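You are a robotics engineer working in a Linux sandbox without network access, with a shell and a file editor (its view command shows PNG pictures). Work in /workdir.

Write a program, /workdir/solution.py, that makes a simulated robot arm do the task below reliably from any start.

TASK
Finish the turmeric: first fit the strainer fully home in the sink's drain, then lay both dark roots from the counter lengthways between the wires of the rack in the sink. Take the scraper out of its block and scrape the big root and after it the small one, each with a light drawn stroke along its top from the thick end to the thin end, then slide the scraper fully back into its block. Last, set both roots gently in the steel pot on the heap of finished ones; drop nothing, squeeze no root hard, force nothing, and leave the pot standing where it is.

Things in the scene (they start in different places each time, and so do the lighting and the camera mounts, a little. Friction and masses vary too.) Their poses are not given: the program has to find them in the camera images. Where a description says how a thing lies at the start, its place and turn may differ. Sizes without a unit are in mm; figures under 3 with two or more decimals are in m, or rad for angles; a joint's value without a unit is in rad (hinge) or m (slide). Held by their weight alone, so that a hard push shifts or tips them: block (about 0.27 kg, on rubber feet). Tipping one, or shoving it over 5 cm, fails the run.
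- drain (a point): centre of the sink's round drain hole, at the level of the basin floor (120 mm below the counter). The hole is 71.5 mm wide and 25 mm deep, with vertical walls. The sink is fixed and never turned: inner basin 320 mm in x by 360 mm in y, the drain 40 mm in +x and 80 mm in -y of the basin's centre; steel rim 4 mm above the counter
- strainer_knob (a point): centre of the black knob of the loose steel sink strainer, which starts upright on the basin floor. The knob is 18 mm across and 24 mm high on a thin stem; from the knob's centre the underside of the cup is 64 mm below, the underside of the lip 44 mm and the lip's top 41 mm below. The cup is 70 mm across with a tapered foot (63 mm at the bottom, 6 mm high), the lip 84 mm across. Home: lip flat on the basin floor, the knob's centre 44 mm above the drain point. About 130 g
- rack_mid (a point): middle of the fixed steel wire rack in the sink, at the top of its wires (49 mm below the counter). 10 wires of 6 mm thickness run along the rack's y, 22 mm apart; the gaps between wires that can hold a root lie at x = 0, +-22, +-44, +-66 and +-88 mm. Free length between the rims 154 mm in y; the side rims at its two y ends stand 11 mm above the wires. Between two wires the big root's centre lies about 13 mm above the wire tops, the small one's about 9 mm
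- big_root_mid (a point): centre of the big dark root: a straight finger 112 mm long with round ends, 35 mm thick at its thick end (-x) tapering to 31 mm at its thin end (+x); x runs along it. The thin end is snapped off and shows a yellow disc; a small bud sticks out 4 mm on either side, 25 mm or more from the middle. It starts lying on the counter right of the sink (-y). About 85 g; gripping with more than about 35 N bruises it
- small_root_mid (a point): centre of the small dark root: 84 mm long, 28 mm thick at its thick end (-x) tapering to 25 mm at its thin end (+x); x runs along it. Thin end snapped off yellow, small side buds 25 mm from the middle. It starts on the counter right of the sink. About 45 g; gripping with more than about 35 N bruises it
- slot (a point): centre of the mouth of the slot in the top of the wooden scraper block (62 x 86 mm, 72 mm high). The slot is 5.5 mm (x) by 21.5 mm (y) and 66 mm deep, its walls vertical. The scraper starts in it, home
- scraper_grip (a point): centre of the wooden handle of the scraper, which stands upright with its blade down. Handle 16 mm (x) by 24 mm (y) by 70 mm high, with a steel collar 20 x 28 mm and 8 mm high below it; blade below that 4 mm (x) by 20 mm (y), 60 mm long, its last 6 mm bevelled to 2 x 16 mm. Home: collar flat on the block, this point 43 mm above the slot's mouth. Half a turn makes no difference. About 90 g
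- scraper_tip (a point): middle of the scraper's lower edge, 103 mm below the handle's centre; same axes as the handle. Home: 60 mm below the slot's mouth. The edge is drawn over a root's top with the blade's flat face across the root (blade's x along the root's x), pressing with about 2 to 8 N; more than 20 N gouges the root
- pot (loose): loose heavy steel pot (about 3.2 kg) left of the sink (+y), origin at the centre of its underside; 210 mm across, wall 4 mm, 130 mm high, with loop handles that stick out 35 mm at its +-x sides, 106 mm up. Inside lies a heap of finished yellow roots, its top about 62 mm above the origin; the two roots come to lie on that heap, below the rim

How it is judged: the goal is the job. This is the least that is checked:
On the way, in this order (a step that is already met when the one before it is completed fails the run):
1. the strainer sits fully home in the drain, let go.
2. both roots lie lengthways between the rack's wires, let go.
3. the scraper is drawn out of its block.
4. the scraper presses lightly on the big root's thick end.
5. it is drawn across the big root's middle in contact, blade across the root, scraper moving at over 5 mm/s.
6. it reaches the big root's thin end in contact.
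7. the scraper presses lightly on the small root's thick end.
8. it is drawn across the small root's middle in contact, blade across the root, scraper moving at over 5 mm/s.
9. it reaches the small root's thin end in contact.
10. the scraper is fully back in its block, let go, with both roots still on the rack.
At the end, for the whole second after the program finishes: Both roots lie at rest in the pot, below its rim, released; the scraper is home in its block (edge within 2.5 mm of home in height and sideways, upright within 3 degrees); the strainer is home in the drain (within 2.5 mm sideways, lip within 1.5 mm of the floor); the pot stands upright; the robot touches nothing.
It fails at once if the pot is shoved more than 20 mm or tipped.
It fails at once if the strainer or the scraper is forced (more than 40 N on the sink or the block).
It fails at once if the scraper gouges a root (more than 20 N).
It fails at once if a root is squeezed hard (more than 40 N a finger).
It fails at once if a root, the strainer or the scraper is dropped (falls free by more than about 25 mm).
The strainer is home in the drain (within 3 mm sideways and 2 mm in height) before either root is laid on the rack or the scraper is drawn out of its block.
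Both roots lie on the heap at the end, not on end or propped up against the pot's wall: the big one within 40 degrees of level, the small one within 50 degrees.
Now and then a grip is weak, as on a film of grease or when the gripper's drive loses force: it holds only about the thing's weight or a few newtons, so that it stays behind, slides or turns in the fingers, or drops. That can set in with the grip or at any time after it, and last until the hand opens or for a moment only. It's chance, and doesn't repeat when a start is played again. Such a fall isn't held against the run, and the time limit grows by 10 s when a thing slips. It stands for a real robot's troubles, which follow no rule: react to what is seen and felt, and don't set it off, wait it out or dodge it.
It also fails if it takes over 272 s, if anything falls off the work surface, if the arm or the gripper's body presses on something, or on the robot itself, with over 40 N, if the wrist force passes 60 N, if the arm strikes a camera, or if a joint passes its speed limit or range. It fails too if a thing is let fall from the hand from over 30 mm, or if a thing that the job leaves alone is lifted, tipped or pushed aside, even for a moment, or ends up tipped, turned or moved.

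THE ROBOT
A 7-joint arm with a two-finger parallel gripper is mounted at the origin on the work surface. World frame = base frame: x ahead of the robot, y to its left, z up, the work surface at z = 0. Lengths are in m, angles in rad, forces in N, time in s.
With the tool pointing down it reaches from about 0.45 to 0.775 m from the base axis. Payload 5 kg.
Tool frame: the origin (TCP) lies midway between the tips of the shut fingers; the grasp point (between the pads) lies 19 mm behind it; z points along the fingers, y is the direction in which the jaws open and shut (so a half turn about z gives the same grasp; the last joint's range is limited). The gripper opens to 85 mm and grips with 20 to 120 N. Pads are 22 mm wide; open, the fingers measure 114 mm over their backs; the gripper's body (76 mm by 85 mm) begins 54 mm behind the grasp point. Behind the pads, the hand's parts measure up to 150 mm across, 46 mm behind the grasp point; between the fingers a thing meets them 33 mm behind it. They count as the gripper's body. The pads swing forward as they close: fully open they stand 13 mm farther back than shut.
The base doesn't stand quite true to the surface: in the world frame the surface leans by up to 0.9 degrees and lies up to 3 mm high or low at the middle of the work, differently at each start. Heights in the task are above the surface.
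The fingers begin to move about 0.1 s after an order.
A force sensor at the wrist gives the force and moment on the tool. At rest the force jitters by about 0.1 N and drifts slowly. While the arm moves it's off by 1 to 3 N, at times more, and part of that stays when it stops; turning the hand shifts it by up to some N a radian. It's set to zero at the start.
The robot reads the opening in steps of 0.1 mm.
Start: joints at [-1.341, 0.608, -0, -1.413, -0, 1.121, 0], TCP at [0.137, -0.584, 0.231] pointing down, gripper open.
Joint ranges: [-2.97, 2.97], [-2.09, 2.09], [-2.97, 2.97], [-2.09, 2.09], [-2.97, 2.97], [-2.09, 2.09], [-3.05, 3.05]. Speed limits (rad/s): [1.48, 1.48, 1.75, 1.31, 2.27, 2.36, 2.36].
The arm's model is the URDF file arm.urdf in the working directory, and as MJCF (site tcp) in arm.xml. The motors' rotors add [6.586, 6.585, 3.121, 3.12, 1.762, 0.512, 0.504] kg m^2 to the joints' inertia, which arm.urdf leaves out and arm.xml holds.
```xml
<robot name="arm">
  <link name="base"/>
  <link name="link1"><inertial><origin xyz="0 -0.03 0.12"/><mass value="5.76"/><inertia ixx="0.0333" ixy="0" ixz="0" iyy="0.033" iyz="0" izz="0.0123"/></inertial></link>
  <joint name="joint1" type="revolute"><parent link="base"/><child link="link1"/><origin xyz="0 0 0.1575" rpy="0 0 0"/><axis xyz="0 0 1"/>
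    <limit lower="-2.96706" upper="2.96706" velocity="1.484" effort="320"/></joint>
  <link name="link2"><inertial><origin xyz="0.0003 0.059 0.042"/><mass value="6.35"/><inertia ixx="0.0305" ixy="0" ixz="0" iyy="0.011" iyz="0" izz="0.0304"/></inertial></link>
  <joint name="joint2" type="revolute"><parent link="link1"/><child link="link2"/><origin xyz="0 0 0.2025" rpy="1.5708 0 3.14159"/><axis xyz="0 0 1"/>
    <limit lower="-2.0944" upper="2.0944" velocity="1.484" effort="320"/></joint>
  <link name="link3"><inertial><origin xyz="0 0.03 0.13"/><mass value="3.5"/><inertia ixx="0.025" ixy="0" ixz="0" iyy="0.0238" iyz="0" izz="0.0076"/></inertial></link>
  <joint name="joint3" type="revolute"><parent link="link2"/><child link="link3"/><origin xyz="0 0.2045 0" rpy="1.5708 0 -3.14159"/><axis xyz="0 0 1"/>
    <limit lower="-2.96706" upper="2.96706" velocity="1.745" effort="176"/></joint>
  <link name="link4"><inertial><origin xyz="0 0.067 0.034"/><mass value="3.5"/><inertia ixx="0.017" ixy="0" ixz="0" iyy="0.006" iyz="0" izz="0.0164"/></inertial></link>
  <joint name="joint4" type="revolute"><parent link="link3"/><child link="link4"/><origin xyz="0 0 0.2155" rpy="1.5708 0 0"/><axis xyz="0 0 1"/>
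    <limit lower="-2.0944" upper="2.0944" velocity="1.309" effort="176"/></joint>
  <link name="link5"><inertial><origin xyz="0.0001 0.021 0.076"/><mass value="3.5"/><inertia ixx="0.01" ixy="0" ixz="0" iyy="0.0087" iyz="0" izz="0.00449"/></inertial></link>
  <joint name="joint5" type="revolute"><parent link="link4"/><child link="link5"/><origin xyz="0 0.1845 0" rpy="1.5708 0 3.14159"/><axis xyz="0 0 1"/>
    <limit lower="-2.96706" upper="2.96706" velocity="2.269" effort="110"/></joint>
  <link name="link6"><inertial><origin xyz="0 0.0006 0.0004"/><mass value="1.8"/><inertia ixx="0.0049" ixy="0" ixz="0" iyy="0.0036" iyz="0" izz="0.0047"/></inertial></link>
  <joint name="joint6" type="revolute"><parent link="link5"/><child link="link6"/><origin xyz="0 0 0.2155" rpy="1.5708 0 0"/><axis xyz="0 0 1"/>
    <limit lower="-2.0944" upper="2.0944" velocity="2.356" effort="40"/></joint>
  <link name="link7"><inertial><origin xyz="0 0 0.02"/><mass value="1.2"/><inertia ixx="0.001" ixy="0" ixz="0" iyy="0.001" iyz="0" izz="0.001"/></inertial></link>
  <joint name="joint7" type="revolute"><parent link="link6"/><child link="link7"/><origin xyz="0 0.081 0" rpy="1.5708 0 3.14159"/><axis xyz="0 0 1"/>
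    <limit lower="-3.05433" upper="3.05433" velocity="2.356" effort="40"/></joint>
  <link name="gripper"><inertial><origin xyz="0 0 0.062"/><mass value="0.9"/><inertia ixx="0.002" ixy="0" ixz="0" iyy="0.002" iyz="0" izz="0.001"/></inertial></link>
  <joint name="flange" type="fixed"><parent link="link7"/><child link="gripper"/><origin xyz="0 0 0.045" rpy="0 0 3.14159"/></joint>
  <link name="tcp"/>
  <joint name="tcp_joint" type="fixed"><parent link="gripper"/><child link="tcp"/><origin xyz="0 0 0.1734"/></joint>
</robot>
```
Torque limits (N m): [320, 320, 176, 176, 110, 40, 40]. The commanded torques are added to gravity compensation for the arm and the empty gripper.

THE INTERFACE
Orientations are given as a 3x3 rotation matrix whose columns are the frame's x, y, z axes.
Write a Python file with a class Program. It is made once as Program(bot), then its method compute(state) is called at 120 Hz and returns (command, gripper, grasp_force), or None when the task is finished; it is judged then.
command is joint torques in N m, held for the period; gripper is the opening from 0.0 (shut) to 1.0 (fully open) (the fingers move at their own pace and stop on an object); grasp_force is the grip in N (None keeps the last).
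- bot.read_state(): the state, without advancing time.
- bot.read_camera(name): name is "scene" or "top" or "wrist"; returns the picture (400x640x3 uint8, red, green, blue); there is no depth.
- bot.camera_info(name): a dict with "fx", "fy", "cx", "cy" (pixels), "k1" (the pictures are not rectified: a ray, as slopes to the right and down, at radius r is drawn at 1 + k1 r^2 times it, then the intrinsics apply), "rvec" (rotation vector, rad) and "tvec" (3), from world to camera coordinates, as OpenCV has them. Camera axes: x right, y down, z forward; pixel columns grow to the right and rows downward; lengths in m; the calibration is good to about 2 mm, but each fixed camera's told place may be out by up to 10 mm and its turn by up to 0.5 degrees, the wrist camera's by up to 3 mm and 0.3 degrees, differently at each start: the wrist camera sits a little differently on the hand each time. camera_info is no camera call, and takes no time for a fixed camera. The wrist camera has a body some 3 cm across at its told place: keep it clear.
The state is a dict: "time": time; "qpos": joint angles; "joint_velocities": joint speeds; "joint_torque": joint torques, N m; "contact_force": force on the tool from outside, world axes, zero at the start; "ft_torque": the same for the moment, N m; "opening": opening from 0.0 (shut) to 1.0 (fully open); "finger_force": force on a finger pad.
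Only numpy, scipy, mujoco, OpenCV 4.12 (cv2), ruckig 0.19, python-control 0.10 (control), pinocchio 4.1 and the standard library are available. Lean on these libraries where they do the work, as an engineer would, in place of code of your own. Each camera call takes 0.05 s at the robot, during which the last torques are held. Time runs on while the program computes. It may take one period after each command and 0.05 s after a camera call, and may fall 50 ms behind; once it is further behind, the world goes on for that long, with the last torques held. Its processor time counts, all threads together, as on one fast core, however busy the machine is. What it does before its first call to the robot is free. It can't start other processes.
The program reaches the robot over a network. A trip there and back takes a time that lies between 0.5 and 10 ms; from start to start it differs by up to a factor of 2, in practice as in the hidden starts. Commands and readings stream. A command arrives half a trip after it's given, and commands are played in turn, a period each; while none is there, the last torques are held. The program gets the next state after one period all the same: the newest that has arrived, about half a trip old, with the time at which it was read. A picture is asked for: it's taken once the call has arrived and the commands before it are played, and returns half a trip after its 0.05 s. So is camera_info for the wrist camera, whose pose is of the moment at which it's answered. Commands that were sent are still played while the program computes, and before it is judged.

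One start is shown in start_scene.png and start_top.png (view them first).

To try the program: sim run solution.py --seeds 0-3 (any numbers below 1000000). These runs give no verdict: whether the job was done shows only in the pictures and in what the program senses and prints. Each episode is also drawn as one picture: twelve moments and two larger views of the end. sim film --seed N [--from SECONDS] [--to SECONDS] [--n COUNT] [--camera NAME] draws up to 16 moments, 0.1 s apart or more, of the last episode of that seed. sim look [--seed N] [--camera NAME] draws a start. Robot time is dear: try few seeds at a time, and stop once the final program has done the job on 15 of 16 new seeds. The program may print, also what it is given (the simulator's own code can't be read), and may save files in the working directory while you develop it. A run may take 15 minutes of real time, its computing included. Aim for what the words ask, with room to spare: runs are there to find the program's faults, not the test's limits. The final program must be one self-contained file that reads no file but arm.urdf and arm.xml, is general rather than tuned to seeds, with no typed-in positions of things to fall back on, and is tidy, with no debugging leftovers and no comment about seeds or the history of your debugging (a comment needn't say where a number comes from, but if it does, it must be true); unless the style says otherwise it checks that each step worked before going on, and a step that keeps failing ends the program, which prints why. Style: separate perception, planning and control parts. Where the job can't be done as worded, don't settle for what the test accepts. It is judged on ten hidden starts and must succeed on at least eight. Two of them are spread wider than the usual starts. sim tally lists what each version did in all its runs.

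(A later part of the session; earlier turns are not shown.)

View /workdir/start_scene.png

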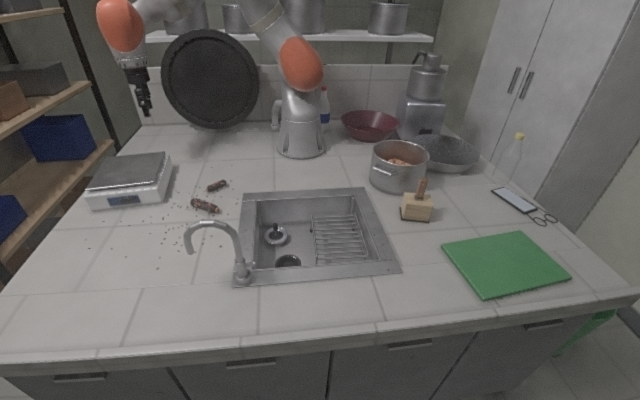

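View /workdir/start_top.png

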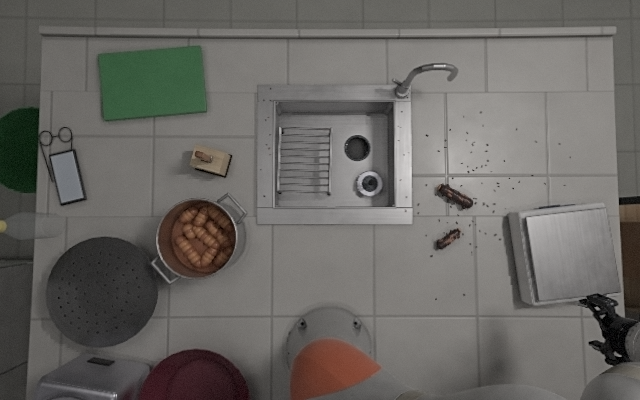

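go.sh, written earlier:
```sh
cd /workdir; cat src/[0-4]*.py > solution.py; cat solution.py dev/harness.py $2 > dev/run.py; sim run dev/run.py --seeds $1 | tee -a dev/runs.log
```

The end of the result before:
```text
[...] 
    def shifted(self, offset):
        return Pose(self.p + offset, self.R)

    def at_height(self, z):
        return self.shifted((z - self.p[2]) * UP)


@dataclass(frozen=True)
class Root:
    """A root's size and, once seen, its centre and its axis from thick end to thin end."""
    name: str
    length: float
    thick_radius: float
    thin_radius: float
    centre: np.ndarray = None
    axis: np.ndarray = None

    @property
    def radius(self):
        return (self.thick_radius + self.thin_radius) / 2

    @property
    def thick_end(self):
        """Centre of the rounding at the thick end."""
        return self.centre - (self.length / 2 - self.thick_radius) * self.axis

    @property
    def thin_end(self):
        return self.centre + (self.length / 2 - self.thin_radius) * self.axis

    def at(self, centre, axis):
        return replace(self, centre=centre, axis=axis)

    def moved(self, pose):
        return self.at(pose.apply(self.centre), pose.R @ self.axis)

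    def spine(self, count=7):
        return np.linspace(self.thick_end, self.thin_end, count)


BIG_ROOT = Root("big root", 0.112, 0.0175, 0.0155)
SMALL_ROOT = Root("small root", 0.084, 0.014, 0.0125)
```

View /workdir/pics/part_4_2000.png

```bash
cd /workdir && cat > dev/savefail.py <<'E'

_c0=Program.compute
def _c1(s,st):
    n=sum('Setback' in x for x in _X[-3:]);k=len(_X)
    r=_c0(s,st)
    if len(_X)>k and ('Setback' in _X[-1] or 'fit_root' in _X[-1] and any('Setback in setting' in x for x in _X)):s.save()
    return r
Program.compute=_c1
E
bash dev/go.sh 2000 dev/savefail.py; grep -A200 fit_pot dev/data/8890.txt
```

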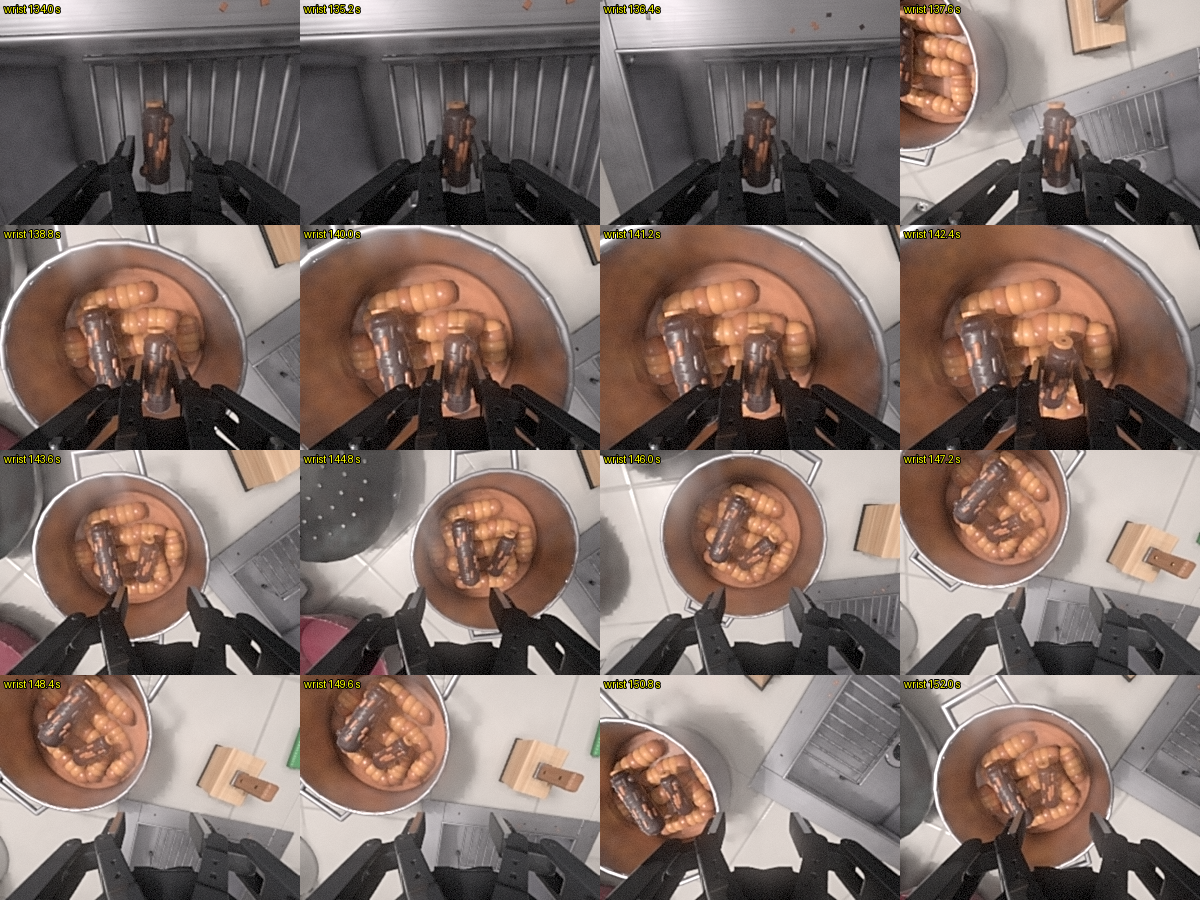

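```text
seed 2000: ran (199.7 s, 0.83 s of it while the program computed)
  peaks (forces smoothed over 0.04 s; joint_speed as a share of its limit): {'wrist_N': 7.6, 'joint_speed': 0.76}
  printed:
    [0.0 v-1] id 8890
    [145.3 v55] Setback in setting the roots in the pot: the small root is not where it was expected.
    [152.1 v59] Setback in setting the roots in the pot: the small root is not where it was expected.
    [177.2 v71] Setback in setting the roots in the pot: the small root was not recognised.
    [185.0 v75] Setback in setting the roots in the pot: the small root was not recognised.
    [191.8 v79] Setback in setting the roots in the pot: the small root was not recognised.
    [198.3 v83] Setback in setting the roots in the pot: the small root was not recognised.
    [198.3 v83] Stopped: 6 tries failed at setting the roots in the pot: the small root was not recognised
seed 2000 drawn, picture: /workdir/pics/film_49_2000.png
1 run
[107.6 v41] fit_pot [0.3035 0.3435 0.132 ] q1.00
[111.4 v43] spot_root 0.8530 big c[ 0.6268  0.0803 -0.0334] a[0. 1. 0.] q0.00
[111.4 v43] disc_colour 0.0077 q0.00
[111.4 v43] disc_colour 0.0620 q0.00
[111.4 v43] fit_root big c[ 0.6279  0.0811 -0.0334] a[0. 1. 0.] q0.87
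[115.6 v43] touch False moved [ 0.     0.    -0.022] Fz -0.5..0.8 Fxy 0.7 ff 0.0 open 0.0490
[116.2 v43] grip None moved [0. 0. 0.] Fz -0.3..3.9 Fxy 1.1 ff 24.0 open 0.0325
[117.4 v45] heldroot True big c[ 0.002  0.    -0.012] a[1. 0. 0.] slip 0.0000
[120.8 v46] heldroot True big c[ 0.002  0.    -0.012] a[1. 0. 0.] slip 0.0000
[123.4 v46] slide_down None moved [ 0.      0.     -0.0141] Fz -0.5..2.4 Fxy 0.7 ff 24.1 open 0.0325
[126.5 v48] spot_root 0.7183 big c[0.277  0.3624 0.0784] a[0.5  0.87 0.  ] q0.00
[126.5 v48] disc_colour 0.0707 q0.00
[126.5 v48] disc_colour 0.0771 q0.00
[126.5 v48] fit_root big c[0.2803 0.366  0.0771] a[ 0.49  0.85 -0.17] q0.52
[130.1 v50] spot_root 0.8082 sma c[ 0.5397  0.0833 -0.0395] a[0. 1. 0.] q0.00
[130.1 v50] disc_colour 0.0070 q0.00
[130.1 v50] disc_colour 0.0434 q0.00
[130.1 v50] fit_root sma c[ 0.5408  0.0819 -0.04  ] a[0.02 1.   0.  ] q0.89
[134.3 v50] touch False moved [ 0.     0.    -0.022] Fz -0.4..0.8 Fxy 0.5 ff 0.0 open 0.0425
[134.9 v50] grip None moved [0. 0. 0.] Fz -0.1..2.8 Fxy 2.5 ff 24.7 open 0.0260
[136.1 v52] heldroot True sma c[ 0.002   0.     -0.0087] a[1. 0. 0.] slip 0.0000
[139.2 v53] heldroot True sma c[ 0.002   0.     -0.0087] a[1. 0. 0.] slip 0.0000
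[142.2 v53] slide_down None moved [-0.     -0.     -0.0173] Fz -0.3..2.6 Fxy 0.9 ff 23.6 open 0.0260
[145.3 v55] spot_root 0.7275 big c[0.2763 0.362  0.0771] a[0.5  0.87 0.  ] q0.00
[145.3 v55] disc_colour 0.0705 q0.00
[145.3 v55] disc_colour 0.0759 q0.00
[145.3 v55] fit_root big c[0.2796 0.3657 0.0761] a[ 0.48  0.86 -0.16] q0.59
[145.3 v55] spot_root 0.3933 sma c[0.256  0.4126 0.0719] a[0.94 0.34 0.  ] q0.00
[145.3 v55] >>> Setback in setting the roots in the pot: the small root is not where it was expected.
[147.9 v57] spot_root 0.2250 sma c[0.551  0.2816 0.0157] a[-0.87  0.5   0.  ] q0.00
[148.3 v57] spot_root 0.2359 sma c[ 0.557   0.3416 -0.0333] a[0.34 0.94 0.  ] q0.00
[148.6 v57] spot_root 0.2422 sma c[ 0.572   0.3416 -0.0688] a[0.17 0.98 0.  ] q0.00
[148.9 v57] spot_root 0.1313 sma c[ 0.584   0.2876 -0.1043] a[0. 1. 0.] q0.00
[149.2 v57] spot_root 0.6353 sma c[0.341  0.2456 0.074 ] a[0.94 0.34 0.  ] q0.00
[152.1 v59] spot_root 0.0734 sma c[0.397  0.2866 0.074 ] a[0.5  0.87 0.  ] q0.00
[152.1 v59] >>> Setback in setting the roots in the pot: the small root is not where it was expected.
[154.7 v61] spot_root 0.2216 sma c[0.554  0.2876 0.0157] a[-0.94  0.34  0.  ] q0.00
[155.0 v61] spot_root 0.2330 sma c[ 0.572   0.2816 -0.0333] a[-0.94  0.34  0.  ] q0.00
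[155.3 v61] spot_root 0.2198 sma c[ 0.563   0.3116 -0.0688] a[0. 1. 0.] q0.00
[155.7 v61] spot_root 0.1786 sma c[ 0.584   0.2786 -0.1043] a[-0.87  0.5   0.  ] q0.00
[156.0 v61] spot_root 0.5685 sma c[0.26   0.2426 0.074 ] a[1. 0. 0.] q0.00
[158.8 v63] spot_root 0.0488 sma c[ 0.4331 -0.2368  0.0157] a[-0.64  0.77  0.  ] q0.00
[159.2 v63] spot_root 0.0585 sma c[ 0.3611 -0.2368 -0.0333] a[-0.77  0.64  0.  ] q0.00
[159.5 v63] spot_root 0.0519 sma c[ 0.6521 -0.2608 -0.0688] a[0.98 0.17 0.  ] q0.00
[159.8 v63] spot_root 0.0142 sma c[ 0.4211 -0.2818 -0.1043] a[0.94 0.34 0.  ] q0.00
[160.1 v63] spot_root 0.0000 sma c[ 0.3071 -0.2818  0.074 ] a[1. 0. 0.] q0.00
[163.1 v65] spot_root 0.0135 sma c[ 0.5991 -0.4428  0.0157] a[0.5  0.87 0.  ] q0.00
[163.5 v65] spot_root 0.0163 sma c[ 0.5751 -0.4878 -0.0333] a[1. 0. 0.] q0.00
[163.8 v65] spot_root 0.0165 sma c[ 0.6021 -0.4788 -0.0688] a[0.5  0.87 0.  ] q0.00
[164.1 v65] spot_root 0.0172 sma c[ 0.6021 -0.5118 -0.1043] a[-0.5   0.87  0.  ] q0.00
[164.4 v65] spot_root 0.0000 sma c[ 0.2271 -0.6318  0.074 ] a[1. 0. 0.] q0.00
[168.6 v67] spot_root 0.2649 sma c[0.5981 0.2962 0.0157] a[0.17 0.98 0.  ] q0.00
[169.0 v67] spot_root 0.2555 sma c[ 0.5711  0.3562 -0.0333] a[-0.98  0.17  0.  ] q0.00
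[169.3 v67] spot_root 0.2628 sma c[ 0.5621  0.3592 -0.0688] a[-0.98  0.17  0.  ] q0.00
[169.6 v67] spot_root 0.2947 sma c[ 0.5861  0.2782 -0.1043] a[0.17 0.98 0.  ] q0.00
[169.9 v67] spot_root 0.4610 sma c[0.3191 0.3142 0.074 ] a[0.34 0.94 0.  ] q0.00
[172.9 v69] spot_root 0.2196 sma c[0.5255 0.3135 0.0157] a[-0.17  0.98  0.  ] q0.00
[173.3 v69] spot_root 0.2357 sma c[ 0.5585  0.3015 -0.0333] a[-0.17  0.98  0.  ] q0.00
[173.6 v69] spot_root 0.1139 sma c[ 0.5675  0.3195 -0.0688] a[0.34 0.94 0.  ] q0.00
[173.9 v69] spot_root 0.0030 sma c[ 0.2465  0.5265 -0.1043] a[1. 0. 0.] q0.00
[174.2 v69] spot_root 0.6956 sma c[0.2555 0.4215 0.074 ] a[0.94 0.34 0.  ] q0.00
[177.2 v71] spot_root 0.5270 sma c[0.1975 0.3635 0.074 ] a[0.5  0.87 0.  ] q0.00
[177.2 v71] disc_colour 0.0441 q0.00
[177.2 v71] disc_colour 0.0200 q0.00
[177.2 v71] fit_root None q0.25
[177.2 v71] >>> Setback in setting the roots in the pot: the small root was not recognised.
[180.3 v73] spot_root 0.6432 sma c[-0.0025  0.3615  0.0157] a[0. 1. 0.] q0.00
[180.6 v73] spot_root 0.1004 sma c[ 0.2165  0.5445 -0.0333] a[0.87 0.5  0.  ] q0.00
[180.9 v73] spot_root 0.0946 sma c[ 0.2195  0.5595 -0.0688] a[0.87 0.5  0.  ] q0.00
[181.3 v73] spot_root 0.1046 sma c[ 0.2525  0.5865 -0.1043] a[0.87 0.5  0.  ] q0.00
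[181.6 v73] spot_root 0.6204 sma c[0.2195 0.3525 0.074 ] a[0.17 0.98 0.  ] q0.00
[185.0 v75] spot_root 0.7104 sma c[-0.0635  0.4505  0.0157] a[1. 0. 0.] q0.00
[185.0 v75] disc_colour -0.0269 q0.00
[185.0 v75] disc_colour -0.0111 q0.00
[185.0 v75] fit_root None q0.01
[185.0 v75] >>> Setback in setting the roots in the pot: the small root was not recognised.
[187.4 v77] spot_root 0.6677 sma c[-0.2125  0.2625  0.0157] a[-0.64  0.77  0.  ] q0.00
[187.8 v77] spot_root 0.6539 sma c[-0.1195  0.4815 -0.0333] a[0.5  0.87 0.  ] q0.00
[188.1 v77] spot_root 0.6515 sma c[-0.1285  0.4845 -0.0688] a[0.5  0.87 0.  ] q0.00
[188.4 v77] spot_root 0.6516 sma c[-0.1375  0.4905 -0.1043] a[0.5  0.87 0.  ] q0.00
[188.7 v77] spot_root 0.0000 sma c[-0.2725  0.0915  0.074 ] a[1. 0. 0.] q0.00
[191.8 v79] spot_root 0.7196 sma c[-0.1295  0.3215  0.0157] a[0. 1. 0.] q0.00
[191.8 v79] disc_colour -0.0153 q0.00
[191.8 v79] disc_colour -0.0170 q0.00
[191.8 v79] fit_root None q0.00
[191.8 v79] >>> Setback in setting the roots in the pot: the small root was not recognised.
[194.2 v81] spot_root 0.7114 sma c[-0.1855  0.4905  0.0157] a[0.64 0.77 0.  ] q0.00
[194.6 v81] spot_root 0.6968 sma c[-0.1735  0.5025 -0.0333] a[0.64 0.77 0.  ] q0.00
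[194.9 v81] spot_root 0.7110 sma c[ 0.0455  0.4965 -0.0688] a[0. 1. 0.] q0.00
[195.2 v81] spot_root 0.6972 sma c[ 0.0185  0.5145 -0.1043] a[0.98 0.17 0.  ] q0.00
[195.5 v81] spot_root 0.0000 sma c[-0.4825 -0.0075  0.074 ] a[1. 0. 0.] q0.00
[198.3 v83] spot_root 0.7010 sma c[-0.1205  0.4025  0.0157] a[1. 0. 0.] q0.00
[198.3 v83] disc_colour -0.0213 q0.00
[198.3 v83] disc_colour -0.0266 q0.00
[198.3 v83] fit_root None q0.00
[198.3 v83] >>> Setback in setting the roots in the pot: the small root was not recognised.
[198.3 v83] >>> Stopped: 6 tries failed at setting the roots in the pot: the small root was not recognised
```

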